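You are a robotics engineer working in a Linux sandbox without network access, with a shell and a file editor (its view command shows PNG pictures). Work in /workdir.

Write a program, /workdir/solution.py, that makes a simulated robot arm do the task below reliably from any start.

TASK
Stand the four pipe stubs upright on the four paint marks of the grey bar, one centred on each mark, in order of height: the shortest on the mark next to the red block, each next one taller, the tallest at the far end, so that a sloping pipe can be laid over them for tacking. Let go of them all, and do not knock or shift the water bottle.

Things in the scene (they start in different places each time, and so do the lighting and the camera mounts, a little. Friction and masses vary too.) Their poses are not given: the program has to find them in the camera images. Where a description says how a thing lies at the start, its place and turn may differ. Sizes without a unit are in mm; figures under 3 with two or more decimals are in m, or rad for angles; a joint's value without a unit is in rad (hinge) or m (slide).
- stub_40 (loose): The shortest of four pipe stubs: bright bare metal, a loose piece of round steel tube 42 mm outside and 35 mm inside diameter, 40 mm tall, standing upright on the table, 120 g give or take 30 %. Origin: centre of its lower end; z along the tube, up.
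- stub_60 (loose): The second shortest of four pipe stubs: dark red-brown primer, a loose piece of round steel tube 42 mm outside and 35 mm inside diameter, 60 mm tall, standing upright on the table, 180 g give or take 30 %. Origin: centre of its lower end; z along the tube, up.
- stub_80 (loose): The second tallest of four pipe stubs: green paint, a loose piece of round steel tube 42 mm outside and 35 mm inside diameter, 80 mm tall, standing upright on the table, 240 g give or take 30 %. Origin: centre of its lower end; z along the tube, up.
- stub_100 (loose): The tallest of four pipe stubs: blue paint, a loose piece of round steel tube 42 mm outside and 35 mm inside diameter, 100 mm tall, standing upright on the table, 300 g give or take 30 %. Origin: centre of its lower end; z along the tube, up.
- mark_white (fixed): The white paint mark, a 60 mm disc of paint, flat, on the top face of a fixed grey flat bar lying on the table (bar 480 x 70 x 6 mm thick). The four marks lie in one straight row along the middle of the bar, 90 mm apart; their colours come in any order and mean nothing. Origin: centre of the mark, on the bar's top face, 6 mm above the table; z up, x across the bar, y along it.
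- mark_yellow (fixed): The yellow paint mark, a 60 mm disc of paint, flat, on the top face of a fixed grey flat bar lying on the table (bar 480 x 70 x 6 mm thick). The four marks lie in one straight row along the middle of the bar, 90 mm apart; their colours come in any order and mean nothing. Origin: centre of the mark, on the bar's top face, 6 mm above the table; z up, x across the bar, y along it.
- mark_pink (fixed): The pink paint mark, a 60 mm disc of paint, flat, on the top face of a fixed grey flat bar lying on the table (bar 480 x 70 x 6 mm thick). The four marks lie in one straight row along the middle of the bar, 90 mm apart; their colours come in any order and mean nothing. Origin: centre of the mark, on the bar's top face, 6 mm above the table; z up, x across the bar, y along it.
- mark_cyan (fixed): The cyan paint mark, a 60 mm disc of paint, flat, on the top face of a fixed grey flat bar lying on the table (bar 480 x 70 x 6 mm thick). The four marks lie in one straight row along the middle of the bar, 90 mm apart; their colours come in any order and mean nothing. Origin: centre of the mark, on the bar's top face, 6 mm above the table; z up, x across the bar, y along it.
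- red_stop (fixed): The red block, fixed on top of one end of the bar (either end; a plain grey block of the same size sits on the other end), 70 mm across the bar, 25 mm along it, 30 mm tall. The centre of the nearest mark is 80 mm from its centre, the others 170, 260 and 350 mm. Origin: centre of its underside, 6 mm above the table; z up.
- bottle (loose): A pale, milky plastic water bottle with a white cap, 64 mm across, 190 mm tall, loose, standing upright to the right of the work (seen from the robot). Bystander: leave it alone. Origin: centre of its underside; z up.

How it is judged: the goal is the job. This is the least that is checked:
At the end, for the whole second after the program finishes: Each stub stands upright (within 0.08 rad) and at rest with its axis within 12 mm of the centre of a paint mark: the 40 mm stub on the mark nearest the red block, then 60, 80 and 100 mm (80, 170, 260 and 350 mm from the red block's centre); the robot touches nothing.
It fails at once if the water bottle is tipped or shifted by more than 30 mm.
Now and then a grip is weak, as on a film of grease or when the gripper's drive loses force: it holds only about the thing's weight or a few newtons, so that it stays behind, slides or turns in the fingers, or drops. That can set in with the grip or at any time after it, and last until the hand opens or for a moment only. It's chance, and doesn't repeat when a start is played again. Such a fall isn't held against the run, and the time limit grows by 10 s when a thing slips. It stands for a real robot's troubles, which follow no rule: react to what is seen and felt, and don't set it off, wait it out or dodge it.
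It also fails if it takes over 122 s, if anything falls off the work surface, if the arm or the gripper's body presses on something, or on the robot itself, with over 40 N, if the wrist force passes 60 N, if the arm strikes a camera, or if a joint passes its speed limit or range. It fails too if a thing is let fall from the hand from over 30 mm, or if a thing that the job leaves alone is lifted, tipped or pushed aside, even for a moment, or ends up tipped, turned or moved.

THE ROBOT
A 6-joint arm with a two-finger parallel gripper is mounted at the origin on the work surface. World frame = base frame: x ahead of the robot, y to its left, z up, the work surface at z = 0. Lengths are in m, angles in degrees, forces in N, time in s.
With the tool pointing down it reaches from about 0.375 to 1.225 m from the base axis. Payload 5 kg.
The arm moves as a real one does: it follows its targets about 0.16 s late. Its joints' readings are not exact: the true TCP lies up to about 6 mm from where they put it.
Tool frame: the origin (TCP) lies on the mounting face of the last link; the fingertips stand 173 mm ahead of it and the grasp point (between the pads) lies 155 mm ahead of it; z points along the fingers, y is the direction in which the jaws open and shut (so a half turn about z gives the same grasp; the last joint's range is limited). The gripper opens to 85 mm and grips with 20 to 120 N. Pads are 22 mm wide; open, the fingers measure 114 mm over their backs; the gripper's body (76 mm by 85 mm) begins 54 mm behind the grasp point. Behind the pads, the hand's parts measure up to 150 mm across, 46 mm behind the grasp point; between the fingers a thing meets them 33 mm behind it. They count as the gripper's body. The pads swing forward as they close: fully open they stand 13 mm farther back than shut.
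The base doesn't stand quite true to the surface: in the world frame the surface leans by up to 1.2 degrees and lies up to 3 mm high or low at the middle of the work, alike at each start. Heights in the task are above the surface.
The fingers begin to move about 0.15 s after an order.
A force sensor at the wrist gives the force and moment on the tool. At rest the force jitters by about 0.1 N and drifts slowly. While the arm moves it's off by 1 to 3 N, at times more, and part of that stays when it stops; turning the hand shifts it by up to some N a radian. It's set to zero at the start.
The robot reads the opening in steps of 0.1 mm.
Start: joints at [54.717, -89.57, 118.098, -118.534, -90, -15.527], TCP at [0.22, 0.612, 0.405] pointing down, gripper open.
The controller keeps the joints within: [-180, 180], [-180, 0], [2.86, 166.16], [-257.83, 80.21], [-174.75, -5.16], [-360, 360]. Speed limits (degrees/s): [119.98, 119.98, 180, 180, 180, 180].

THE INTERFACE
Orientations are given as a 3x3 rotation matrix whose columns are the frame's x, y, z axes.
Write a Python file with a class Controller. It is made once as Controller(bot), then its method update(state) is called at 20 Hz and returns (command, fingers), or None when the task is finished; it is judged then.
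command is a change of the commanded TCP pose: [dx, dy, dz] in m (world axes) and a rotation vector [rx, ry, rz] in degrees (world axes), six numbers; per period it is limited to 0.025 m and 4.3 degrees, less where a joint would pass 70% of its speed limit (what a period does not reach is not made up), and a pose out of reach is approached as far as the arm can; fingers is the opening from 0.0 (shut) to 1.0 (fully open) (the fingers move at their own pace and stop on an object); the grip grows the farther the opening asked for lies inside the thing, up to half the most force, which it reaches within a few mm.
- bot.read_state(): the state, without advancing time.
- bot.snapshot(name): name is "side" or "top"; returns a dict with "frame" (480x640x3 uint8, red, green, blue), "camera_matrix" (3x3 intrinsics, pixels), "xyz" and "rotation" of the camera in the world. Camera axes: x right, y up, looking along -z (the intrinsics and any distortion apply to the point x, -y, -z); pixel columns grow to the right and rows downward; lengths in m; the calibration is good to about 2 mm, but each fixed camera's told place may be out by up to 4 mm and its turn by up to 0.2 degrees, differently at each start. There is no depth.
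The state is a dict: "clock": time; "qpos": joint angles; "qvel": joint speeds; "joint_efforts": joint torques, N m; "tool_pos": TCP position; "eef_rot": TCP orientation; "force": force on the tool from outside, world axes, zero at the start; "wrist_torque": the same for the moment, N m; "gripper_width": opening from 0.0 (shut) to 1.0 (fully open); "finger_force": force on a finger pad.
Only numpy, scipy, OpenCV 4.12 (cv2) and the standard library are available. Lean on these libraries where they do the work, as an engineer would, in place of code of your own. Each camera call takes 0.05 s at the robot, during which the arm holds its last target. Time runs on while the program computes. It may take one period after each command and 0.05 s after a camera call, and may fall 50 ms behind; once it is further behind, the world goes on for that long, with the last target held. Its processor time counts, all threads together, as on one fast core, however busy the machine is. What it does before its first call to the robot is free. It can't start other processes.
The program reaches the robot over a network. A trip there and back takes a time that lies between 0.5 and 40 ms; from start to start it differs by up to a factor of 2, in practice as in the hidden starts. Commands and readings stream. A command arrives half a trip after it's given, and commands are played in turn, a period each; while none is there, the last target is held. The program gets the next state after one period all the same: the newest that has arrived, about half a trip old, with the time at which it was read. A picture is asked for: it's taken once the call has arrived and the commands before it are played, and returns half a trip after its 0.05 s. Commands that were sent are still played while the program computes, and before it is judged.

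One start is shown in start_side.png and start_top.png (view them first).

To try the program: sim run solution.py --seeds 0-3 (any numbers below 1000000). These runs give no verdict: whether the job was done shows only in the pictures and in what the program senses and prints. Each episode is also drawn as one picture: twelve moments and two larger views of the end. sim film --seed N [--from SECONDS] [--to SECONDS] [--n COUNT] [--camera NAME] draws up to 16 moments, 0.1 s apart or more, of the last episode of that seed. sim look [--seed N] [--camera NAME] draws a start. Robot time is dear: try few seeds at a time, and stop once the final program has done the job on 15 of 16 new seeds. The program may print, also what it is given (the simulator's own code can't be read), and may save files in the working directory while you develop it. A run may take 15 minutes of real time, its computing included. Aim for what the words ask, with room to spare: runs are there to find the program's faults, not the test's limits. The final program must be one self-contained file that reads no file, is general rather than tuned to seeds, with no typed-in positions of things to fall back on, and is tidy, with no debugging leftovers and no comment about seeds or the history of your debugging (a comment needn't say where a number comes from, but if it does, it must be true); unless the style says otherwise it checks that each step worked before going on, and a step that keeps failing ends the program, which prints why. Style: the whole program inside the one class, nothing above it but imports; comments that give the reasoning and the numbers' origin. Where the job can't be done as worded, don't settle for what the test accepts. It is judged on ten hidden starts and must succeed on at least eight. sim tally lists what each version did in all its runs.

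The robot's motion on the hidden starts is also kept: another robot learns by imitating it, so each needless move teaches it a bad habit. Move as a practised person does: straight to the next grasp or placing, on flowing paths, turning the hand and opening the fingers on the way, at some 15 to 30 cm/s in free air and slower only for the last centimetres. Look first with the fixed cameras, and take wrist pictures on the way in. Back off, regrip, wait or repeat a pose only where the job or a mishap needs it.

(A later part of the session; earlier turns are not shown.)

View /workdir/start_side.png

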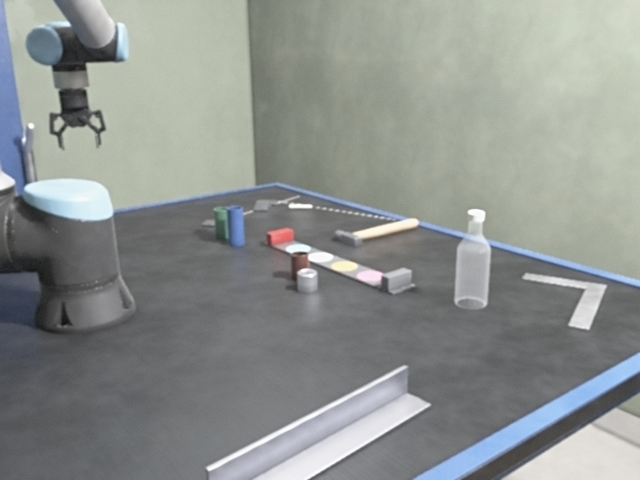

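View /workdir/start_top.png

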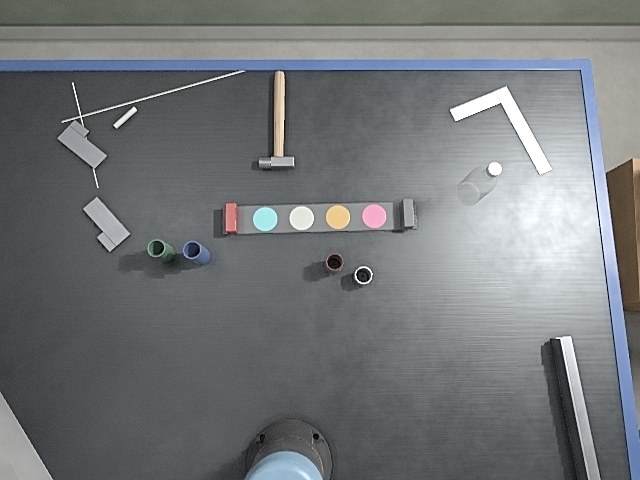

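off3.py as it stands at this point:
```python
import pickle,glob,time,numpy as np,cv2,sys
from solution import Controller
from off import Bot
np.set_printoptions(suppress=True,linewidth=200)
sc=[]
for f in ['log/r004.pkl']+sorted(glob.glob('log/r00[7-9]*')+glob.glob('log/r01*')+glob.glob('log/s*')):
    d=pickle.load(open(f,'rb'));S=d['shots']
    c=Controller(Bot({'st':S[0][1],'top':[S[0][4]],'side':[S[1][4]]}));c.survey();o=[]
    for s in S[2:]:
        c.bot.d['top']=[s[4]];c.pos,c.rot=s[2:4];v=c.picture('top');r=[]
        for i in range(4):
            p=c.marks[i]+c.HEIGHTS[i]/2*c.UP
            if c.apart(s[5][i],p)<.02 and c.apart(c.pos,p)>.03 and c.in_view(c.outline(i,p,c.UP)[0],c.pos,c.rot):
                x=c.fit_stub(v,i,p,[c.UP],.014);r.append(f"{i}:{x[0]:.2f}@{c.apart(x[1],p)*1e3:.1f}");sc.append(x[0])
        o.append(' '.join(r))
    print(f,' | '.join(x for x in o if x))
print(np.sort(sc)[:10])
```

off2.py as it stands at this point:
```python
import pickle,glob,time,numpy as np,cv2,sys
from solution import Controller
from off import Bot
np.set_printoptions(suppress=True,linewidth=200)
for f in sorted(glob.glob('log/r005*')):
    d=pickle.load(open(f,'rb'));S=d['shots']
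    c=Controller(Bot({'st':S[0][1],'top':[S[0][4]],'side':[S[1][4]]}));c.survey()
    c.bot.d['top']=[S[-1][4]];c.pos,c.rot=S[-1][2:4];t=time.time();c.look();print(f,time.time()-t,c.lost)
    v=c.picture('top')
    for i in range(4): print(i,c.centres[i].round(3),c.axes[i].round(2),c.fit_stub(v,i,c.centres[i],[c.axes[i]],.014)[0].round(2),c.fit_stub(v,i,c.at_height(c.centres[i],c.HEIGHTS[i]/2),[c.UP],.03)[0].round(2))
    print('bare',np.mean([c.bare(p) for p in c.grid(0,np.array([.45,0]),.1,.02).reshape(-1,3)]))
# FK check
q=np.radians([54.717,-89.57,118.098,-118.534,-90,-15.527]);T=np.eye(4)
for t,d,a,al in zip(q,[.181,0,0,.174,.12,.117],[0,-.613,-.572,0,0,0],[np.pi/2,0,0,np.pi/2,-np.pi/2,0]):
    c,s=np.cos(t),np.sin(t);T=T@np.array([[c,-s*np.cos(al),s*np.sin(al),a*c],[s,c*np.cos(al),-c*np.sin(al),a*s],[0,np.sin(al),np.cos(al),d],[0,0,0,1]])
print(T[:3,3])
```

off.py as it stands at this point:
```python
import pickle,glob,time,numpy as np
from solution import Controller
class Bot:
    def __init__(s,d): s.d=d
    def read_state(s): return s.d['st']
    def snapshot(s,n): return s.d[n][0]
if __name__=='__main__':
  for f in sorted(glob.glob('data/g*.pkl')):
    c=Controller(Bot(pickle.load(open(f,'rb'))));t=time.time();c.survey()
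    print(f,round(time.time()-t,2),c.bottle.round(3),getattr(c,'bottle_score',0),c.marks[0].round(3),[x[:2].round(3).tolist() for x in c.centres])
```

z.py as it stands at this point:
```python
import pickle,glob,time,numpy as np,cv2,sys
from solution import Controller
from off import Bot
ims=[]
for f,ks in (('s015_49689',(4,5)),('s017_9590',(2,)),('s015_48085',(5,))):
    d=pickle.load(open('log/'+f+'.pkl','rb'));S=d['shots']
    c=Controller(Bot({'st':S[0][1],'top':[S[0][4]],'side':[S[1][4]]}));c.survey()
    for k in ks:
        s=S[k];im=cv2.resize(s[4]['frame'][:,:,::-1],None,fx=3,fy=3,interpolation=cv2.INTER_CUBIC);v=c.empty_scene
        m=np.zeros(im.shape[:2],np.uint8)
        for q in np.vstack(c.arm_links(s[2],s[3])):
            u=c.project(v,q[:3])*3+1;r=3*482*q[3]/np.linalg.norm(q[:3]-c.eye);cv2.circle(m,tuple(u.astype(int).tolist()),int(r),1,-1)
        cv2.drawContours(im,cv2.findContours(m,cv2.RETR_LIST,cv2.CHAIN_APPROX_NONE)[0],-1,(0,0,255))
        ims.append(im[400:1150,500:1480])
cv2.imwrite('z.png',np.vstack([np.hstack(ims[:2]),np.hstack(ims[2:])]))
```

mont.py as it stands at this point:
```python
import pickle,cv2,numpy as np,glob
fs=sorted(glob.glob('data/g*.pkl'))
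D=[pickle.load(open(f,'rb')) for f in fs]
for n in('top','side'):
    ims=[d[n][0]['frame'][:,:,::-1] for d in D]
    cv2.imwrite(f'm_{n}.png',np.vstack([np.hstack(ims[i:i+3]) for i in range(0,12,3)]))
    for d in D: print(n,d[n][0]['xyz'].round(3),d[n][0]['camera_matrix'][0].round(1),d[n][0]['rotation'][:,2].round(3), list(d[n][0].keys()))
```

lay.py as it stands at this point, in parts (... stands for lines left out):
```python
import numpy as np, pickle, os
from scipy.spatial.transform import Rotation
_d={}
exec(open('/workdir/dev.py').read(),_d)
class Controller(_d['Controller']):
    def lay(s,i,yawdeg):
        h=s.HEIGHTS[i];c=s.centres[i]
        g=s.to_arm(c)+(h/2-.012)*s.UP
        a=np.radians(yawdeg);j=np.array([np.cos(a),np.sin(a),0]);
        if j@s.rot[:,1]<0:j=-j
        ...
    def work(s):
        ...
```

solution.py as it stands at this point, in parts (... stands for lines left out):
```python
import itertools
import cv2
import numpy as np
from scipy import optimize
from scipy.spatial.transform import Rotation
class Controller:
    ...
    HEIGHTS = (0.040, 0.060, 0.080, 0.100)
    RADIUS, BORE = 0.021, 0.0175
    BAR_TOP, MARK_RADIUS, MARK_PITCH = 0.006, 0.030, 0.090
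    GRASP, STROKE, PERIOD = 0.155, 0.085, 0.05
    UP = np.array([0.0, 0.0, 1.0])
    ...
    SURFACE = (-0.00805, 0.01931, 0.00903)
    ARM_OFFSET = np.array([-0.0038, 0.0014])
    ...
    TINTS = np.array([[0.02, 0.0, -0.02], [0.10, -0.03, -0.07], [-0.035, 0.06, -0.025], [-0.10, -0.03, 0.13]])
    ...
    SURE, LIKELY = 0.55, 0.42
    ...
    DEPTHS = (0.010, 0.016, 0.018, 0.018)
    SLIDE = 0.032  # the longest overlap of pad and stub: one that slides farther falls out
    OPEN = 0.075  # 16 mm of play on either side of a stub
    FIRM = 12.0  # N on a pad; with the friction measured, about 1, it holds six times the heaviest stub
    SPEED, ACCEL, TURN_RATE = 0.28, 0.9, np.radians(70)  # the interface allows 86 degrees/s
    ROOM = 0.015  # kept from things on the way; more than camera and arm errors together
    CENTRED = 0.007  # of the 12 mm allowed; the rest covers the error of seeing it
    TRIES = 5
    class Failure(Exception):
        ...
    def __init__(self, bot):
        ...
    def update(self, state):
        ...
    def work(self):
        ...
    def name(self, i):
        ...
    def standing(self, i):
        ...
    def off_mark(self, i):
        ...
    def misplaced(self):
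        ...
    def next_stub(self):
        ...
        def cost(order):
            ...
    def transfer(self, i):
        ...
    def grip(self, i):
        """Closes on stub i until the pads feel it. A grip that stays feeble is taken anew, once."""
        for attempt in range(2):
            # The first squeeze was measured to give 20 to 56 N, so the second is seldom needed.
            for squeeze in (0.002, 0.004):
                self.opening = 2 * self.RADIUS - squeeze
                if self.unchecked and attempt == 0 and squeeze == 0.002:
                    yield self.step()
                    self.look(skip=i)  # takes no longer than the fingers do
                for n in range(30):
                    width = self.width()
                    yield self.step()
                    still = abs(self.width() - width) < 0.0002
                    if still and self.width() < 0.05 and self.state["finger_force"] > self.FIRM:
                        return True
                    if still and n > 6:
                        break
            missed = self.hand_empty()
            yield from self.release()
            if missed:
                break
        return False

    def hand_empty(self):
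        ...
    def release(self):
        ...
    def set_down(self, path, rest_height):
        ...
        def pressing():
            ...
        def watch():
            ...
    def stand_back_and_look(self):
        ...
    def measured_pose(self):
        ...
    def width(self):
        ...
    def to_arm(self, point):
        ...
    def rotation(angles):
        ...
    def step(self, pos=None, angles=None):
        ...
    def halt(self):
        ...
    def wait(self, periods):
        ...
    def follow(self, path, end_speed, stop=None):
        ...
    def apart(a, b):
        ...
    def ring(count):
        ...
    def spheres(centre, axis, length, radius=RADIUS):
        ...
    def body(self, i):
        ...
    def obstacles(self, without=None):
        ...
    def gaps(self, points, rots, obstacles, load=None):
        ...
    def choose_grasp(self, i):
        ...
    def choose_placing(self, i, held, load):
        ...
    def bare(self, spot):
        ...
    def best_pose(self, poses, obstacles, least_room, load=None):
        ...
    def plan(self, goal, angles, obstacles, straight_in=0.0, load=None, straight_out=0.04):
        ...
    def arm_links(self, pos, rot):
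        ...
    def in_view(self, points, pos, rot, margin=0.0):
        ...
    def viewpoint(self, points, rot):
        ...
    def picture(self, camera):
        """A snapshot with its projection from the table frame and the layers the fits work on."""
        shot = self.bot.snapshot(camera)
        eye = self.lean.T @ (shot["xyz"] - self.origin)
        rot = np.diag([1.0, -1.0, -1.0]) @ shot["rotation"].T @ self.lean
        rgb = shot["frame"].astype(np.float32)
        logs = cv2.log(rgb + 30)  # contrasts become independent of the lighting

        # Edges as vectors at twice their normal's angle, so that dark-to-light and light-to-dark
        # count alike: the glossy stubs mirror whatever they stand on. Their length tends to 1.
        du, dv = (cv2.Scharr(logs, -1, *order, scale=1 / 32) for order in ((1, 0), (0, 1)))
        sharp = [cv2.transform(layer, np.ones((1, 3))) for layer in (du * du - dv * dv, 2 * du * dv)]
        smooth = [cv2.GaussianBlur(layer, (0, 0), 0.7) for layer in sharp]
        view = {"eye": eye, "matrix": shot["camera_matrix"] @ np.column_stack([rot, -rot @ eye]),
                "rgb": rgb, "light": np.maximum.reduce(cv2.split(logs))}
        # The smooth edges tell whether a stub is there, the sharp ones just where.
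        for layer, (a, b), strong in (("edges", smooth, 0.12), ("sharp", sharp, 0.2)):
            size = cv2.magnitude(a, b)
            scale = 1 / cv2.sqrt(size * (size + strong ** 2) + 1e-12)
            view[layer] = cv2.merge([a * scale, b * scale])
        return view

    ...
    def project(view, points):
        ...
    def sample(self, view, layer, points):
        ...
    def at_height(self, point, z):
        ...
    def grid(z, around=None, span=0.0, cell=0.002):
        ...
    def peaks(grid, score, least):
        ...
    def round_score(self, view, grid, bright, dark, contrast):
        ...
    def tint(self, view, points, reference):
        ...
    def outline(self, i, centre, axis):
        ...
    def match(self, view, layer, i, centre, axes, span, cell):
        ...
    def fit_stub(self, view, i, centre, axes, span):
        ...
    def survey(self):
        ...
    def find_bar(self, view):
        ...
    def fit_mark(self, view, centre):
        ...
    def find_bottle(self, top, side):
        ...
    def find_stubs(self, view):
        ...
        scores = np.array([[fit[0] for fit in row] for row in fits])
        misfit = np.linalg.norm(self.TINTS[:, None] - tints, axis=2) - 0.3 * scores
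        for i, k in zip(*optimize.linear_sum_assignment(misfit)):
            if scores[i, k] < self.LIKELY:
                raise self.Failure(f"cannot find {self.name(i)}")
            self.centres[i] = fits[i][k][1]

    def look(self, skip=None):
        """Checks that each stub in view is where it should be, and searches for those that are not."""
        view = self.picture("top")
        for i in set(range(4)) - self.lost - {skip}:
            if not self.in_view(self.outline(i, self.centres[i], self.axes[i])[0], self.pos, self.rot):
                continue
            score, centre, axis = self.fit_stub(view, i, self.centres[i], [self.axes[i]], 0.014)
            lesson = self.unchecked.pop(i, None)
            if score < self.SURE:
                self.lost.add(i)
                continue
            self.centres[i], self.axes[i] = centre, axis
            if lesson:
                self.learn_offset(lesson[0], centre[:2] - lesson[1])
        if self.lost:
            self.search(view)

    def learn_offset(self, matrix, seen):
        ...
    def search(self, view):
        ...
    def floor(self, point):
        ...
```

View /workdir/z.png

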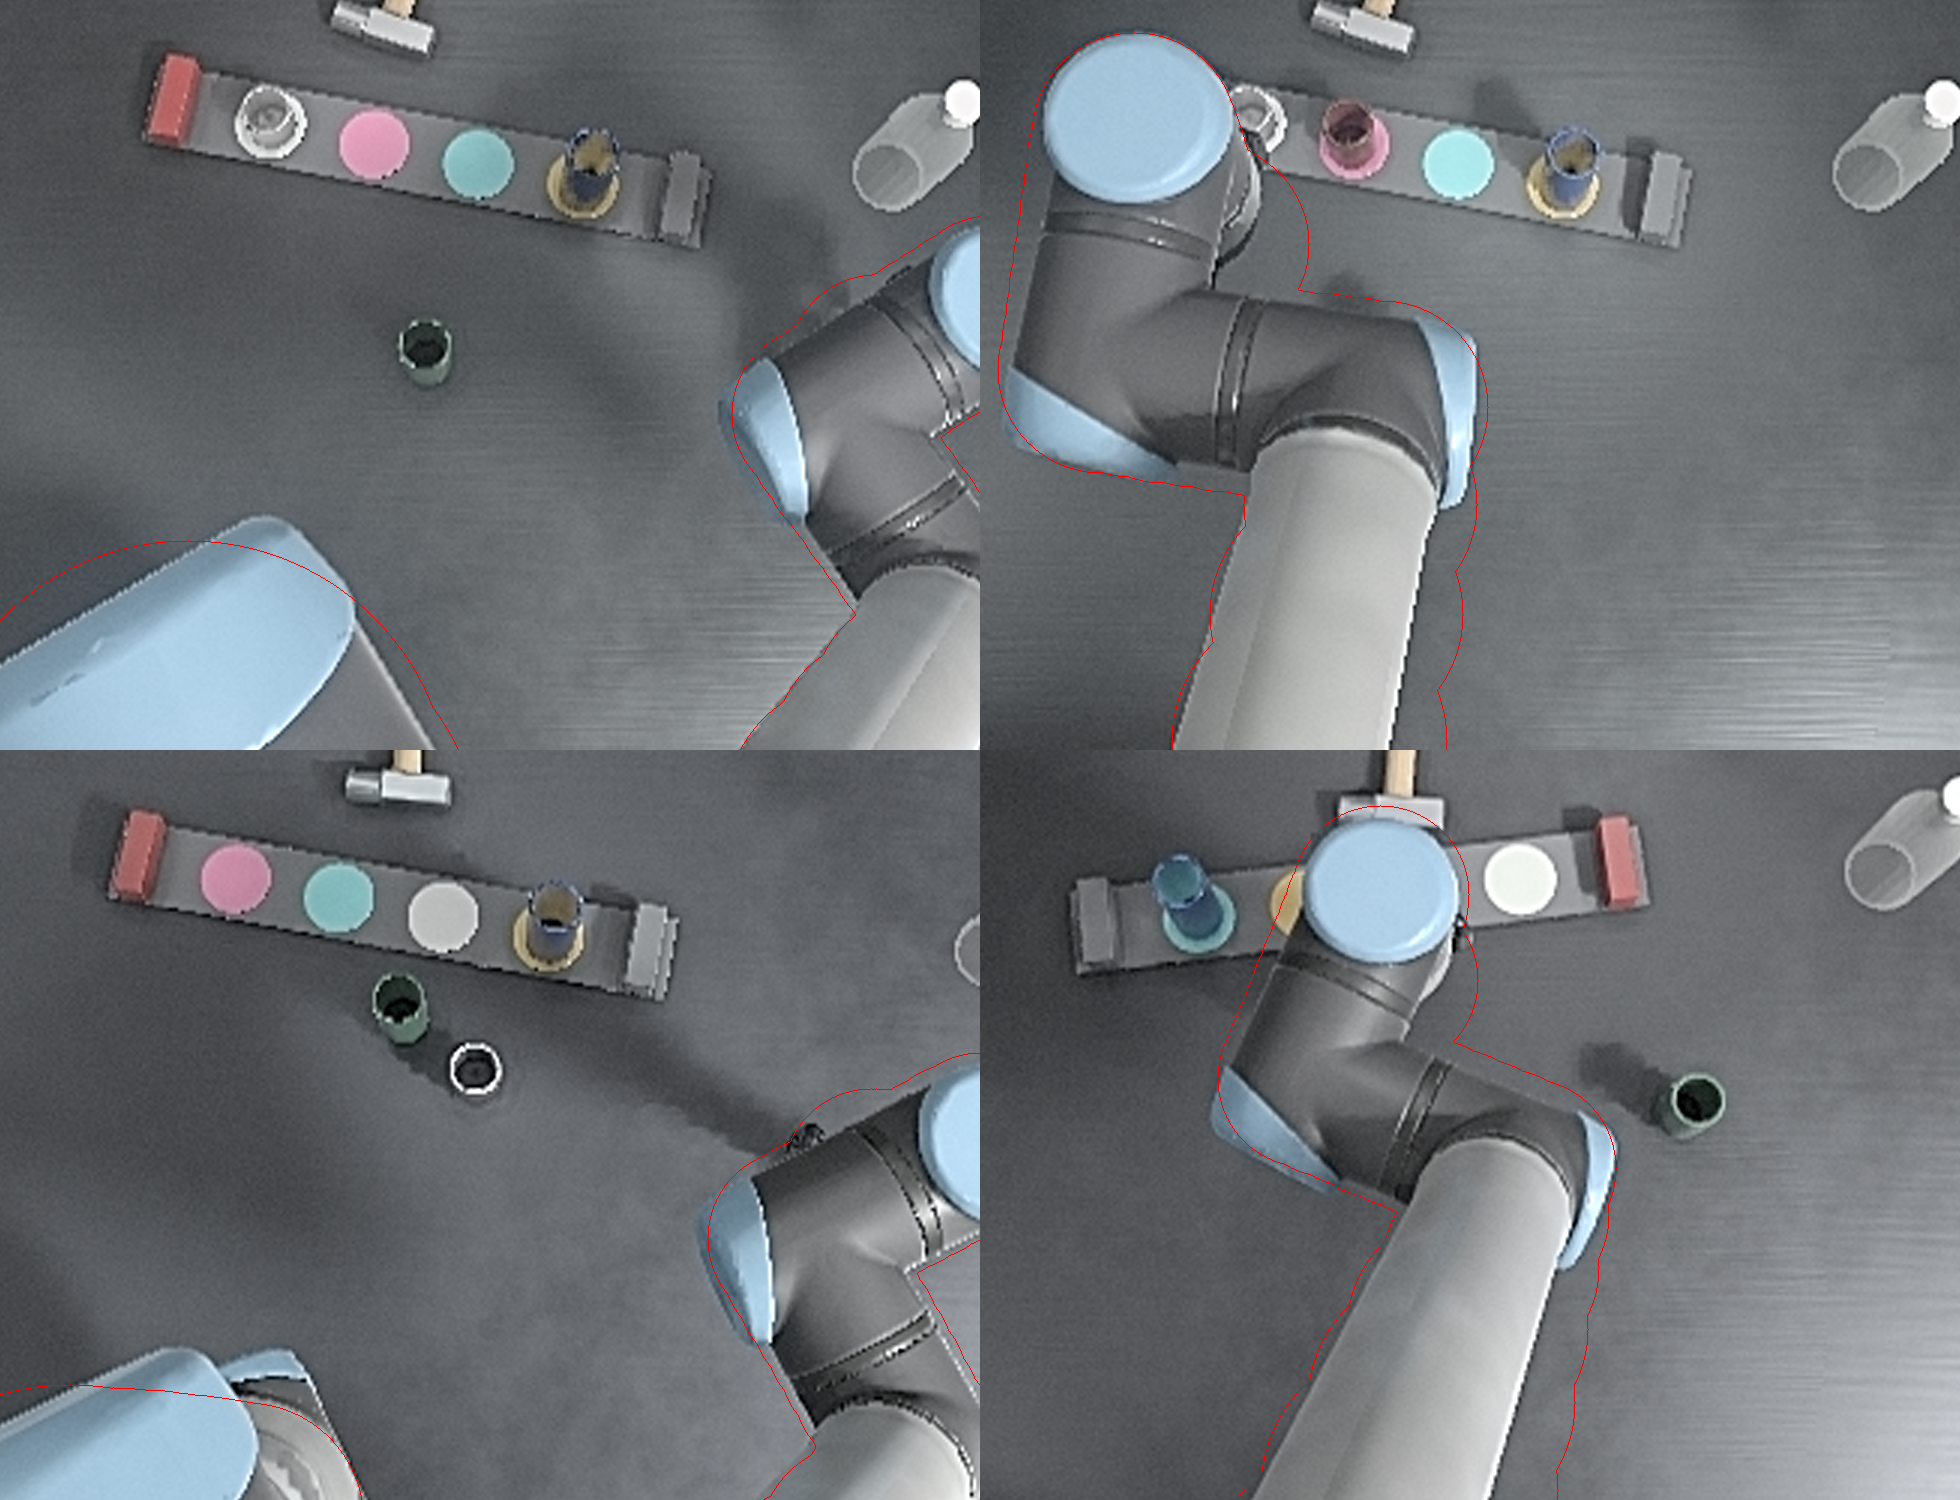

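```bash
cd /workdir; python3 - <<'E'
s=open('solution.py').read()
def sub(a,b):
    global s
    assert a in s,a
    s=s.replace(a,b)
sub('''        du, dv = (cv2.Scharr(logs, -1,''','''        # Colour counts threefold, as glints and shadows disturb it less than brightness.
        vivid = cv2.transform(logs, 3 * np.eye(3) - 2 / 3)
        du, dv = (cv2.Scharr(vivid, -1,''')
sub('''            lesson = self.unchecked.pop(i, None)
            if score < self.SURE:
                self.lost.add(i)
                continue
            self.centres[i], self.axes[i] = centre, axis
''','''            if score < self.SURE and gripping is not None:
                continue  # most likely the arm's shadow: a later look will tell
            lesson = self.unchecked.pop(i, None)
            if score < self.SURE:
                self.lost.add(i)
                continue
            self.centres[i], self.axes[i] = centre, axis
''')
sub("def look(self, skip=None)","def look(self, gripping=None)");sub("- {skip}","- {gripping}");sub("self.look(skip=i)","self.look(gripping=i)")
open('solution.py','w').write(s)
E
sed -i 's/skip/gripping/g' dev.py
for k in "2 \* np.eye(3) - 1 \/ 3" "3 * np.eye(3) - 2 \/ 3"; do sed -i "s/vivid = .*/vivid = cv2.transform(logs, $k)/" solution.py; grep "vivid =" solution.py; python3 off3.py | cut -c1-220| tail -10; python3 off2.py; done
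cat > off4.py <<'E'
import pickle,glob,numpy as np
from solution import Controller
from off import Bot
fa=[];tr=[]
for f in sorted(glob.glob('data/g*.pkl')):
    c=Controller(Bot(pickle.load(open(f,'rb'))));c.survey();v=c.picture('top')
    for i in range(4):
        fa.append(c.fit_stub(v,i,c.marks[i]+c.HEIGHTS[i]/2*c.UP,[c.UP],.014)[0]);tr.append(c.fit_stub(v,i,c.centres[i],[c.UP],.014)[0])
print(np.sort(fa)[-5:],np.sort(tr)[:5])
E
python3 off4.py
```

```text
        vivid = cv2.transform(logs, 2 * np.eye(3) - 1 / 3)
log/r010_6300.pkl 1:0.77@3.9 | 1:0.79@3.5 3:0.85@0.5 | 2:0.83@3.5 3:0.84@0.5 | 0:0.86@1.1 1:0.82@3.4 2:0.83@3.5 3:0.84@0.5
log/r012_35857.pkl 0:0.91@6.9 | 0:0.91@6.9 | 0:0.91@6.9 1:0.72@1.6 2:0.81@3.2 | 0:0.89@6.9 1:0.72@1.6 2:0.79@2.5 | 0:0.86@7.4 1:0.71@5.4 2:0.78@3.0 3:0.84@3.6
log/s015_1859.pkl 0:0.81@1.8 | 0:0.83@1.1 1:0.73@1.6 | 0:0.81@1.8 1:0.80@2.1 3:0.84@1.5 | 0:0.81@1.8 1:0.79@2.1 2:0.83@2.7
log/s015_48085.pkl 3:0.82@1.8 | 3:0.84@1.8 | 3:0.69@1.8 | 0:0.89@3.5 1:0.79@2.5 3:0.85@1.4 | 2:0.86@3.2 3:0.83@1.8
log/s015_49689.pkl 0:0.71@2.1 | 0:0.71@2.1 | 0:0.68@2.1 3:0.42@11.0 | 1:0.76@2.5 3:0.63@3.0 | 3:0.60@3.0 | 0:0.83@10.6 1:0.77@2.5 2:0.86@2.1 3:0.61@3.0 | 0:0.77@2.1 1:0.77@2.5 2:0.86@2.1 3:0.61@2.5
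log/s015_58160.pkl 0:0.88@7.1 1:0.74@3.9 | 3:0.74@2.5 | 3:0.77@3.5 | 3:0.81@3.0 | 1:0.77@3.6 2:0.85@3.5 3:0.81@3.0 | 0:0.80@18.0 1:0.77@3.6 2:0.85@3.5 3:0.81@3.0 | 0:0.82@5.0 1:0.77@3.6 2:0.85@3.5 3:0.81@3.0
log/s016_33188.pkl 1:0.78@0.5 | 1:0.79@0.5 | 1:0.78@0.7 | 1:0.78@0.5 3:0.81@6.3 | 2:0.84@1.1 3:0.81@5.9 | 0:0.89@1.1 1:0.76@0.7 2:0.84@1.4 3:0.81@6.3
log/s017_9590.pkl 3:0.64@6.5 | 3:0.72@3.6 | 1:0.80@2.9 | 0:0.86@0.0 1:0.76@2.7 2:0.79@1.6 3:0.75@3.6
log/s019_47745.pkl 0:0.86@1.6 3:0.86@2.2 | 1:0.74@1.5 3:0.86@2.2 | 0:0.86@1.6 1:0.74@2.1 2:0.77@1.1
[0.41718768 0.56782441 0.60156238 0.60498799 0.60508173 0.61289033 0.63037943 0.63809982 0.65928759 0.67412368]
log/r005_16696.pkl 1.8756840229034424 set()
0 [0.403 0.364 0.021] [0.98 0.21 0.  ] 0.66 0.46
1 [ 0.501 -0.345  0.021] [-0.93  0.37  0.  ] 0.64 0.24
2 [0.421 0.071 0.021] [0.85 0.53 0.  ] 0.63 0.33
3 [ 0.471 -0.045  0.021] [-0.98  0.17  0.  ] 0.73 0.31
bare 0.24793388429752067
log/r005_4974.pkl 1.8356215953826904 set()
0 [0.441 0.104 0.021] [0.98 0.17 0.  ] 0.58 0.47
1 [ 0.481 -0.226  0.021] [-0.96  0.28  0.  ] 0.7 0.33
2 [0.45  0.263 0.021] [0.88 0.47 0.  ] 0.66 0.32
3 [ 0.465 -0.091  0.021] [-0.98  0.21  0.  ] 0.74 0.29
bare 0.4380165289256198
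[-0.22022108 -0.61246362  0.40381487]
        vivid = cv2.transform(logs, 3 * np.eye(3) - 2 / 3)
log/r010_6300.pkl 1:0.80@4.6 | 1:0.80@3.9 3:0.86@0.5 | 2:0.84@3.6 3:0.85@0.5 | 0:0.87@1.1 1:0.83@4.3 2:0.84@3.5 3:0.86@0.5
log/r012_35857.pkl 0:0.91@6.9 | 0:0.91@6.9 | 0:0.91@6.9 1:0.73@1.5 2:0.81@3.2 | 0:0.89@6.9 1:0.73@1.6 2:0.80@2.5 | 0:0.87@7.4 1:0.73@5.4 2:0.79@3.0 3:0.85@3.6
log/s015_1859.pkl 0:0.81@1.8 | 0:0.83@1.1 1:0.76@1.6 | 0:0.81@1.8 1:0.82@2.1 3:0.85@4.5 | 0:0.81@1.8 1:0.81@2.1 2:0.83@2.7
log/s015_48085.pkl 3:0.83@1.8 | 3:0.85@1.8 | 3:0.75@1.8 | 0:0.89@3.5 1:0.81@2.5 3:0.86@1.4 | 2:0.87@3.2 3:0.84@1.8
log/s015_49689.pkl 0:0.71@2.1 | 0:0.71@2.1 | 0:0.68@2.1 3:0.47@10.0 | 1:0.78@2.5 3:0.66@1.1 | 3:0.65@3.2 | 0:0.83@10.6 1:0.79@2.5 2:0.86@2.1 3:0.64@1.1 | 0:0.77@2.1 1:0.78@2.5 2:0.86@2.1 3:0.65@1.1
log/s015_58160.pkl 0:0.89@7.1 1:0.75@3.6 | 3:0.77@2.7 | 3:0.81@3.5 | 3:0.83@3.5 | 1:0.77@3.6 2:0.85@3.0 3:0.83@3.5 | 0:0.82@18.0 1:0.77@3.6 2:0.85@3.5 3:0.84@3.5 | 0:0.83@5.0 1:0.77@3.6 2:0.85@3.5 3:0.83@3.5
log/s016_33188.pkl 1:0.79@0.5 | 1:0.80@0.5 | 1:0.79@0.7 | 1:0.79@0.5 3:0.83@6.3 | 2:0.84@1.1 3:0.83@5.9 | 0:0.90@1.1 1:0.77@0.7 2:0.85@1.4 3:0.82@6.3
log/s017_9590.pkl 3:0.67@10.0 | 3:0.74@2.5 | 1:0.81@2.7 | 0:0.86@0.0 1:0.77@2.7 2:0.79@1.6 3:0.76@6.0
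log/s019_47745.pkl 0:0.86@1.6 3:0.87@2.2 | 1:0.76@1.5 3:0.88@2.2 | 0:0.86@1.6 1:0.76@2.1 2:0.77@1.1
[0.47326995 0.57928694 0.61027944 0.6405791  0.64732905 0.6527877  0.66309329 0.67489568 0.68450144 0.68621054]
log/r005_16696.pkl 2.0602169036865234 set()
0 [0.403 0.364 0.021] [0.98 0.21 0.  ] 0.66 0.46
1 [ 0.501 -0.346  0.021] [-0.93  0.37  0.  ] 0.67 0.27
2 [0.421 0.071 0.021] [0.85 0.53 0.  ] 0.64 0.34
3 [ 0.47  -0.047  0.021] [-0.98  0.21  0.  ] 0.75 0.32
bare 0.24793388429752067
log/r005_4974.pkl 1.7913131713867188 set()
0 [0.441 0.104 0.021] [0.98 0.17 0.  ] 0.58 0.47
1 [ 0.48  -0.226  0.021] [-0.96  0.28  0.  ] 0.72 0.33
2 [0.45  0.263 0.021] [0.88 0.47 0.  ] 0.67 0.32
3 [ 0.465 -0.091  0.021] [-0.98  0.21  0.  ] 0.77 0.32
bare 0.4380165289256198
[-0.22022108 -0.61246362  0.40381487]
[0.48293243 0.48377863 0.49126741 0.49204968 0.495839  ] [0.8316765  0.83581008 0.84268362 0.8458568  0.8464606 ]
```

```bash
cd /workdir; python3 - <<'E'
s=open('solution.py').read()
i=s.index("        # Colour counts threefold");j=s.index("        du, dv = (cv2.Scharr(vivid")
s=s[:i]+s[j:].replace("Scharr(vivid","Scharr(logs")
s=s.replace("if score < self.SURE and gripping is not None:","if score < self.SURE + 0.1 and gripping is not None:")
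open('solution.py','w').write(s)
E
cat > t_slide.py <<'E'
import numpy as np
_d={}
exec(open('/workdir/dev.py').read(),_d)
class Controller(_d['Controller']):
    n=0;t0=None
    def choose_placing(s,i,held,load):
        s.n+=1;sp,g,a=super().choose_placing(i,held,load)
        s.t0=s.state['clock'] if s.n in(2,4) else None
        return sp,(g-(.018 if s.n==2 else .006)*s.UP if s.t0 else g),a
    def update(s,st):
        if s.t0 and .8<st['clock']-s.t0<1: st=dict(st,finger_force=st['finger_force']*.8)
        return super().update(st)
E
cat > t_lay.py <<'E'
import numpy as np
_l={}
exec(open('/workdir/lay.py').read(),_l)
Dev=_l['_d']['Controller']
class Controller(_l['Controller']):
    def work(s):
        s.survey();rng=np.random.default_rng(int(s.marks[0,0]*1e5))
        for i in sorted(rng.choice(4,2,replace=False),key=lambda i:-s.centres[i][1]):
            yield from s.lay2(i,rng)
            s.lost.add(i)
        s.survey=lambda:None
        print('LAID',s.lost,s.state['clock'])
        yield from Dev.work(s)
    def lay2(s,i,rng):
        h=s.HEIGHTS[i];g=s.to_arm(s.centres[i])+(h/2-.012)*s.UP
        g,a=s.choose_grasp(i)
        yield from s.follow(s.plan(g,a,s.obstacles(),.04),.04)
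        yield from s.grip(i)
        t=np.radians(60 if i==0 else 45)
        p=g.copy();p[2]=g[2]*np.cos(t)+.021*np.sin(t)+.004
        for _ in range(200):
            b=np.array([a[0]+rng.uniform(-1.5,1.5),t*rng.choice([-1,1])])
            if s.best_pose(np.r_[p,b][None],s.obstacles(without=i),.02) is not None: break
        yield from s.follow(s.plan(p,b,s.obstacles(without=i),.02,np.zeros((1,3))),.04)
        yield from s.wait(4); yield from s.release(); yield from s.wait(12)
        s.centres[i]=np.r_[p[:2],h/2]
        yield from s.follow(s.plan(np.r_[p[:2],.2],b*[1,0],s.obstacles(without=i)),.1)
E
sim run t_slide.py --seeds 13-14; sim run t_lay.py --seeds 20-23
```

```text
seed 13: ran (39.37 s, 0.08 s of it while the program computed)
  peaks (forces smoothed over 0.04 s; joint_speed as a share of its limit): {'wrist_N': 13.51, 'joint_speed': 0.47}
  printed:
    transfer 1 0.0 [410. 297.  30.] [0. 0. 1.]
      grip 2.9 w 40.5 F 24 [-110.    0.] trk 0.2 | down 5.9 True [ 0.  -0.   0.1] Fz 2.6 F 24 [-110.    0.] pads [23.7, 23.7, 23.7, 23.7, 23.7, 23.7] [23.7 23.7] apex 114
    transfer 2 6.2 [ 442. -177.   40.] [0. 0. 1.]
      look [(0, 0.89, 'S'), (1, 0.8, 'S')] [143.0, 3.8, 315.4, 438.0] [-5.9  2.1] 
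      grip 8.6 w 41.1 F 53 [-100.    0.] trk 0.5 | down 9.3 False [-185.3 -211.    62.6] Fz 0.3 F 0 [-100.    0.] pads [26.7, 24.0, 23.2, 21.7, 19.6, 17.2] [0. 0.] apex 138
    At 9.5 s the 80 mm stub slipped out of the fingers
      look [(0, 0.89, 'S'), (3, 0.87, 'S'), (2, 0.78, 'S'), (1, 0.76, 'S'), (2, 0.75, 'S'), (2, 0.3, 'L'), (2, 0.26, 'L'), (2, 0.24, 'L')] [142.0, 5.1, 308.1, 438.0] [-5.9  2.1] 
    transfer 2 11.0 [ 449. -174.   40.] [0. 0. 1.]
      grip 13.0 w 40.5 F 25 [-100.    0.] trk 0.3 | down 13.7 False [-180.7 -208.2   42.4] Fz -0.7 F 0 [-100.    0.] pads [24.3, 24.1, 23.2, 21.7, 19.7, 17.4] [0. 0.] apex 132
    At 13.9 s the 80 mm stub slipped out of the fingers
      look [(0, 0.89, 'S'), (3, 0.87, 'S'), (2, 0.82, 'S'), (2, 0.81, 'S'), (1, 0.77, 'S'), (2, 0.32, 'L'), (2, 0.26, 'L'), (2, 0.26, 'L')] [142.7, 5.1, 303.6, 438.0] [-5.9  2.1] 
    transfer 2 15.4 [ 455. -173.   40.] [0. 0. 1.]
      grip 17.4 w 40.5 F 25 [-100.    0.] trk 0.3 | down 26.1 True [ 0.2 -0.   6.1] Fz 5.8 F 26 [-100.    0.] pads [24.7, 24.7, 24.7, 24.7, 24.7, 24.7] [19.8 24.7] apex 128
    transfer 0 26.4 [544. -11.  20.] [0. 0. 1.]
      look [(3, 0.87, 'S')] [142.7, 5.1, 0.0, 438.0] [-5.9  2.1] 
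      grip 28.5 w 40.5 F 26 [-60.   0.] trk 0.3 | down 30.7 True [ 0.1 -0.1  0.2] Fz 3.8 F 27 [-70.   0.] pads [25.8, 25.8, 25.8, 25.8, 25.8, 25.8] [25.8 25.8] apex 124
    transfer 3 30.9 [ 503. -260.   50.] [0. 0. 1.]
      look [(0, 0.84, 'S'), (1, 0.74, 'S'), (2, 0.68, 'S')] [1.6, 5.0, 1.1, 438.0] [-5.5  3.3] 
      grip 33.2 w 41.0 F 46 [-70.   0.] trk 0.5 | down 36.5 True [0.1 0.  0.4] Fz 4.3 F 47 [-70.   0.] pads [46.2, 46.3, 46.3, 46.3, 46.3, 46.3] [46.3 46.3] apex 221
      look [(0, 0.89, 'S'), (2, 0.85, 'S'), (3, 0.82, 'S'), (1, 0.78, 'S')] [1.6, 4.5, 1.1, 2.5] [-6.   2.2] 
    Done; mm off the marks: [1.6, 4.5, 1.1, 2.5]
    /workdir/log/s022_52520.pkl offset [-6.   2.2] slow [(0.0, 0.73), (11.0, 0.43), (15.4, 0.45)]
seed 14: ran (39.46 s, 0.05 s of it while the program computed)
  peaks (forces smoothed over 0.04 s; joint_speed as a share of its limit): {'wrist_N': 15.86, 'joint_speed': 0.42}
  printed:
    transfer 3 0.0 [363. 220.  50.] [0. 0. 1.]
      grip 3.1 w 40.8 F 40 [-110.    0.] trk 0.5 | down 3.7 False [-223.3   72.7   44.1] Fz 0.1 F 0 [-110.    0.] pads [24.3, 24.0, 23.2, 21.7, 19.6, 17.2] [0. 0.] apex 152
    At 4.0 s the 100 mm stub slipped out of the fingers
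      look [(3, 0.94, 'S'), (0, 0.93, 'S'), (3, 0.93, 'S'), (1, 0.91, 'S'), (2, 0.85, 'S'), (3, 0.35, 'L'), (3, 0.35, 'L'), (3, 0.3, 'L')] [146.4, 207.1, 354.7, 261.0] [-3.8  1.4] 
    transfer 3 5.6 [370. 217.  50.] [0. 0. 1.]
      grip 7.9 w 40.5 F 24 [-110.    0.] trk 0.3 | down 15.0 True [ 0.2 -0.  18.1] Fz 6.1 F 26 [-110.    0.] pads [24.6, 24.6, 24.6, 24.6, 24.6, 24.6] [19.7 24.6] apex 142
    transfer 1 15.3 [438. -41.  30.] [0. 0. 1.]
      look [(2, 0.85, 'S'), (3, 0.78, 'S')] [146.4, 207.1, 354.7, 4.1] [-1.1  0.4] 
      grip 17.8 w 40.7 F 31 [-110.    0.] trk 0.4 | down 20.1 True [ 0.1 -0.   0.3] Fz 3.0 F 31 [-140.    0.] pads [30.9, 31.0, 31.0, 31.0, 31.0, 31.0] [30.9 31. ] apex 131
    transfer 0 20.4 [556. -25.  20.] [0. 0. 1.]
      look [(2, 0.85, 'S'), (3, 0.67, 'S')] [146.4, 0.0, 354.7, 3.8] [-1.1  0.4] 
      grip 22.3 w 41.0 F 45 [-150.    0.] trk 0.5 | down 31.2 True [ 0.3 -0.2  7.3] Fz 8.9 F 24 [-110.    0.] pads [45.3, 45.3, 45.4, 45.4, 45.4, 45.4] [22.5 45.4] apex 108
    transfer 2 31.4 [ 464. -264.   40.] [0. 0. 1.]
      look [(0, 0.89, 'S'), (3, 0.8, 'S'), (1, 0.7, 'S')] [0.5, 0.7, 354.7, 4.1] [-1.3 -0.1] 
      grip 33.8 w 41.1 F 55 [-110.    0.] trk 0.6 | down 36.6 True [-0.   0.   0.4] Fz 1.6 F 56 [-110.    0.] pads [55.3, 55.4, 55.4, 55.4, 55.4, 55.4] [55.4 55.4] apex 132
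      look [(2, 0.84, 'S'), (3, 0.81, 'S')] [0.5, 0.7, 3.0, 3.6] [-1.1  0. ] 
    Done; mm off the marks: [0.5, 0.7, 3.0, 3.6]
    /workdir/log/s022_51540.pkl offset [-1.1  0. ] slow [(0.0, 0.66), (5.6, 0.42)]
seed 13 drawn, picture: /workdir/pics/film_40_13.png
seed 14 drawn, picture: /workdir/pics/film_40_14.png
2 run
seed 20: ran (52.52 s, 0.17 s of it while the program computed)
  peaks (forces smoothed over 0.04 s; joint_speed as a share of its limit): {'wrist_N': 16.76, 'joint_speed': 0.51}
  printed:
    LAID {np.int64(1), np.int64(2)} 12.8833
      look [(3, 0.92, 'S'), (0, 0.89, 'S'), (np.int64(2), 0.67, 'L'), (np.int64(2), 0.67, 'L'), (np.int64(1), 0.46, 'L'), (np.int64(1), 0.45, 'L'), (np.int64(1), 0.45, 'L'), (np.int64(2), 0.33, 'L')] [495.2, inf, inf, 183.0] [-3.8  1.4] 
      look [(3, 0.92, 'S'), (0, 0.88, 'S'), (2, 0.68, 'L'), (1, 0.47, 'L'), (1, 0.46, 'L'), (1, 0.46, 'L'), (1, 0.34, 'L'), (1, 0.24, 'S')] [495.2, inf, inf, 183.0] [-3.8  1.4] 
    transfer 1 14.7 [457. 278.  21.] [-0.47  0.88  0.  ]
      grip 16.9 w 41.1 F 52 [-62. -45.] trk 0.4 | down 27.9 True [ 0.1 -0.  -7.6] Fz 6.7 F 46 [-62.  45.] pads [47.3, 44.1, 45.3, 45.3, 45.4, 45.4] [45.3 45.4] apex 126
    transfer 2 28.1 [421. 145.  21.] [-0.64  0.77  0.  ]
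      look [(0, 0.88, 'S')] [495.2, 0.0, inf, 183.0] [-3.8  1.4] 
      grip 30.7 w 41.0 F 48 [-50.  45.] trk 0.3 | down 34.7 True [ 0.1  0.  -3.6] Fz 3.5 F 49 [ 40. -45.] pads [47.9, 47.9, 47.9, 47.9, 47.9, 47.9] [47.9 47.9] apex 135
    transfer 3 35.0 [455. -81.  50.] [0. 0. 1.]
      look [(0, 0.88, 'S'), (1, 0.79, 'S'), (2, 0.79, 'S')] [495.2, 5.5, 7.3, 183.0] [-3.8  1.4] 
      grip 37.3 w 40.5 F 24 [40.  0.] trk 0.1 | down 39.5 True [-0.1  0.   0.2] Fz 1.8 F 25 [50.  0.] pads [24.3, 24.3, 24.3, 24.3, 24.4, 24.4] [24.3 24.4] apex 152
    transfer 2 39.7 [627. -50.  46.] [0. 0. 1.]
      look [(0, 0.87, 'S')] [495.2, 5.5, 7.3, 0.0] [-3.8  1.4] 
      grip 41.6 w 40.5 F 27 [60.  0.] trk 0.2 | down 43.2 True [ 0.1 -0.   0.1] Fz 3.4 F 28 [60.  0.] pads [27.0, 27.1, 27.1, 27.1, 27.1, 27.1] [27.1 27.1] apex 101
    transfer 0 43.4 [ 414. -310.   20.] [0. 0. 1.]
      look [(2, 0.82, 'S'), (3, 0.82, 'S'), (1, 0.8, 'S')] [495.2, 5.5, 2.5, 3.4] [-5.7  3.2] 
      grip 46.3 w 40.8 F 40 [60.  0.] trk 0.5 | down 49.6 True [0.1 0.  0.3] Fz 2.5 F 41 [30.  0.] pads [40.3, 40.4, 40.4, 40.4, 40.4, 40.4] [40.3 40.4] apex 117
      look [(0, 0.86, 'S'), (3, 0.84, 'S'), (2, 0.82, 'S'), (1, 0.76, 'S')] [4.6, 5.5, 2.7, 3.4] [-5.5  5. ] 
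    Done; mm off the marks: [4.6, 5.5, 2.7, 3.4]
    /workdir/log/s024_32978.pkl offset [-5.5  5. ] slow [(0.0, 0.67), (14.2, 0.79), (14.7, 0.43)]
seed 21: ran (46.78 s, 0.23 s of it while the program computed)
  peaks (forces smoothed over 0.04 s; joint_speed as a share of its limit): {'wrist_N': 18.42, 'joint_speed': 0.57}
  printed:
    LAID {np.int64(1), np.int64(2)} 14.175
      look [(3, 0.92, 'S'), (0, 0.9, 'S'), (np.int64(2), 0.67, 'L'), (np.int64(2), 0.66, 'L'), (np.int64(1), 0.51, 'L'), (np.int64(1), 0.51, 'L'), (np.int64(1), 0.44, 'L'), (np.int64(2), 0.4, 'L')] [210.7, inf, inf, 265.4] [-3.8  1.4] 
      look [(3, 0.92, 'S'), (0, 0.89, 'S'), (2, 0.67, 'L'), (1, 0.51, 'L'), (1, 0.51, 'L'), (1, 0.51, 'L'), (1, 0.28, 'L'), (1, 0.26, 'S')] [210.9, inf, inf, 265.4] [-3.8  1.4] 
    transfer 1 15.7 [ 466. -256.   21.] [0.87 0.5  0.  ]
      grip 18.0 w 41.1 F 52 [-150.  -45.] trk 0.5 | down 21.1 True [ 0.1  0.  -0.4] Fz 3.5 F 52 [-150.   45.] pads [52.0, 52.0, 52.0, 52.0, 52.0, 52.0] [52.  52.1] apex 126
    transfer 0 21.4 [527. 176.  20.] [0. 0. 1.]
      look [(3, 0.79, 'S'), (1, 0.75, 'S')] [210.9, 3.2, inf, 265.9] [-3.8  1.4] 
      grip 23.6 w 40.5 F 23 [-150.    0.] trk 0.2 | down 26.0 True [ 0.2 -0.1  0.1] Fz 5.0 F 24 [-130.    0.] pads [23.5, 23.5, 23.5, 23.5, 23.5, 23.5] [23.5 23.5] apex 117
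    transfer 2 26.2 [428. -36.  21.] [-0.03  1.    0.  ]
      look [(3, 0.92, 'S'), (0, 0.9, 'S'), (1, 0.76, 'S')] [1.5, 2.7, inf, 265.4] [-4.4  2.3] 
      grip 28.8 w 41.0 F 48 [-88.  45.] trk 0.2 | down 38.5 True [ 0.2  0.  -3.8] Fz 4.8 F 46 [-88. -45.] pads [47.7, 47.7, 47.7, 47.7, 47.7, 47.7] [23.5 47.7] apex 136
    transfer 3 38.7 [389. 357.  50.] [0. 0. 1.]
      look [(0, 0.9, 'S'), (2, 0.78, 'S'), (1, 0.76, 'S')] [1.5, 3.2, 5.1, 265.4] [-4.4  2.3] 
      grip 41.4 w 41.1 F 56 [-88.   0.] trk 0.5 | down 43.8 True [-0.  -0.   0.3] Fz 2.8 F 57 [-88.   0.] pads [55.9, 55.9, 55.9, 55.9, 55.9, 55.9] [55.9 56. ] apex 152
      look [(0, 0.9, 'S'), (3, 0.79, 'S'), (2, 0.77, 'S'), (1, 0.76, 'S')] [1.5, 2.7, 5.1, 5.3] [-7.2 -0.1] 
    Done; mm off the marks: [1.5, 2.7, 5.1, 5.3]
    /workdir/log/s024_3801.pkl offset [-7.2 -0.1] slow [(0.0, 0.69), (15.3, 0.82), (15.7, 0.41), (45.4, 0.09)]
seed 22: ran (42.17 s, 0.18 s of it while the program computed)
  peaks (forces smoothed over 0.04 s; joint_speed as a share of its limit): {'wrist_N': 30.45, 'joint_speed': 0.53}
  printed:
    LAID {np.int64(1), np.int64(3)} 13.7167
      look [(0, 0.89, 'S'), (2, 0.89, 'S'), (np.int64(1), 0.71, 'L'), (np.int64(1), 0.71, 'L'), (np.int64(3), 0.71, 'L'), (np.int64(3), 0.71, 'L'), (np.int64(1), 0.49, 'L'), (np.int64(3), 0.47, 'L')] [233.3, inf, 149.4, inf] [-3.8  1.4] 
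      look [(0, 0.9, 'S'), (2, 0.9, 'S'), (1, 0.72, 'L'), (3, 0.72, 'L')] [233.3, inf, 149.7, inf] [-3.8  1.4] 
    transfer 3 15.3 [ 425. -273.   21.] [0.64 0.77 0.  ]
      grip 17.4 w 41.0 F 47 [-130.   45.] trk 0.3 | down 20.1 True [ 0.4 -0.3  2.5] Fz 16.7 F 48 [-130.  -45.] pads [47.1, 47.1, 47.2, 47.2, 47.2, 47.2] [47.1 47.2] apex 148
    transfer 1 20.3 [433. -79.  21.] [0.62 0.79 0.  ]
      look [(2, 0.9, 'S'), (0, 0.89, 'S'), (3, 0.75, 'S')] [233.3, inf, 149.7, 7.8] [-3.8  1.4] 
      grip 23.4 w 41.0 F 46 [-128.   45.] trk 0.3 | down 26.0 True [ 0.2 -0.1  2.2] Fz 11.5 F 48 [-128.  -45.] pads [46.1, 46.1, 46.1, 46.1, 46.1, 46.1] [46.1 46.2] apex 124
    transfer 0 26.2 [389. 274.  20.] [0. 0. 1.]
      look [(2, 0.91, 'S'), (1, 0.85, 'S'), (3, 0.74, 'S')] [233.3, 3.6, 149.7, 7.6] [-3.8  1.4] 
      grip 28.9 w 40.5 F 28 [-128.    0.] trk 0.3 | down 31.3 True [ 0.1 -0.   0.1] Fz 4.0 F 29 [-118.    0.] pads [28.3, 28.3, 28.3, 28.3, 28.3, 28.3] [28.3 28.3] apex 100
    transfer 2 31.5 [444.  20.  40.] [0. 0. 1.]
      look [(3, 0.74, 'S')] [0.0, 3.6, 149.7, 7.4] [-3.8  1.4] 
      grip 33.5 w 41.1 F 53 [-138.    0.] trk 0.5 | down 35.6 True [ 0.1 -0.1  0.3] Fz 5.7 F 54 [-138.    0.] pads [53.3, 53.3, 53.3, 53.3, 53.3, 53.3] [53.3 53.3] apex 128
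    transfer 3 35.8 [ 555. -181.   56.] [0. 0. 1.]
      look [(0, 0.9, 'S'), (1, 0.86, 'S')] [3.0, 3.4, 0.0, 7.4] [-5.1  2.3] 
      grip 37.8 w 41.0 F 49 [-138.    0.] trk 0.4 | down 39.3 True [ 0.1 -0.1  0.3] Fz 5.2 F 50 [-138.    0.] pads [49.3, 49.4, 49.4, 49.4, 49.4, 49.4] [49.4 49.4] apex 121
      look [(0, 0.9, 'S'), (1, 0.85, 'S'), (2, 0.85, 'S'), (3, 0.71, 'S')] [3.0, 3.6, 1.6, 0.7] [-5.1  2.3] 
    Done; mm off the marks: [3.0, 3.6, 1.6, 0.7]
    /workdir/log/s024_16342.pkl offset [-5.1  2.3] slow [(0.0, 0.7), (14.8, 0.79)]
seed 23: stopped at 10.94 s: the force at the wrist passed 60 N (10.94 s, 0.07 s of it while the program computed)
  peaks (forces smoothed over 0.04 s; joint_speed as a share of its limit): {'wrist_N': 63.36, 'joint_speed': 0.47}
seed 20 drawn, picture: /workdir/pics/film_44_20.png
seed 21 drawn, picture: /workdir/pics/film_44_21.png
seed 22 drawn, picture: /workdir/pics/film_44_22.png
seed 23 drawn, picture: /workdir/pics/film_44_23.png
4 run
```

```bash
cd /workdir; cat > z.py <<'E'
import pickle,glob,time,numpy as np,cv2,sys
from solution import Controller
from off import Bot
ims=[]
for f in ('s024_32978','s024_3801','s024_16342'):
    d=pickle.load(open('log/'+f+'.pkl','rb'));S=d['shots']
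    c=Controller(Bot({'st':S[0][1],'top':[S[0][4]],'side':[S[1][4]]}));c.survey()
    s=S[3];c.bot.d['top']=[s[4]];c.pos,c.rot=s[2:4];c.look();v=c.empty_scene
    for i in range(4):
        if c.standing(i): continue
        u0=c.project(v,c.centres[i]).astype(int)-35
        im=cv2.resize(s[4]['frame'][u0[1]:u0[1]+70,u0[0]:u0[0]+70,::-1],None,fx=7,fy=7,interpolation=cv2.INTER_CUBIC)
        for u in (c.project(v,c.outline(i,c.centres[i],c.axes[i])[0])-u0)*7+3: cv2.circle(im,tuple(u.astype(int).tolist()),2,(0,255,255),-1)
        ims.append(im)
cv2.imwrite('z.png',np.vstack([np.hstack(ims[:3]),np.hstack(ims[3:])]))
E
python3 z.py; sim film --seed 22 --from 15.5 --to 21.5 --n 12 --camera side
```

View /workdir/z.png

```text
picture: /workdir/pics/part_0_22.png
```

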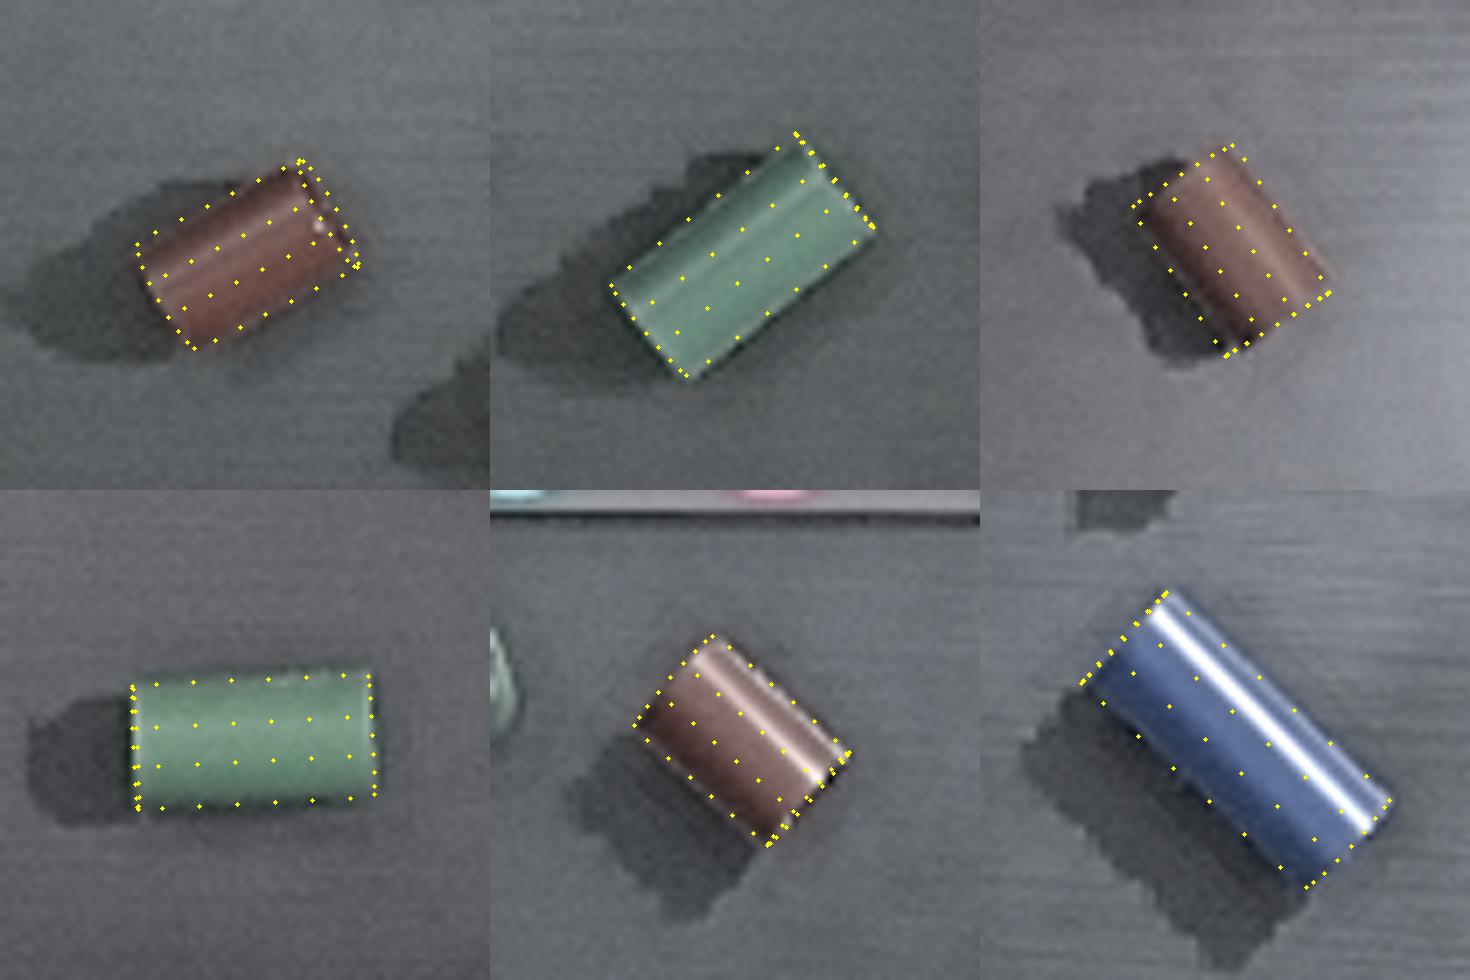

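View /workdir/pics/part_0_22.png

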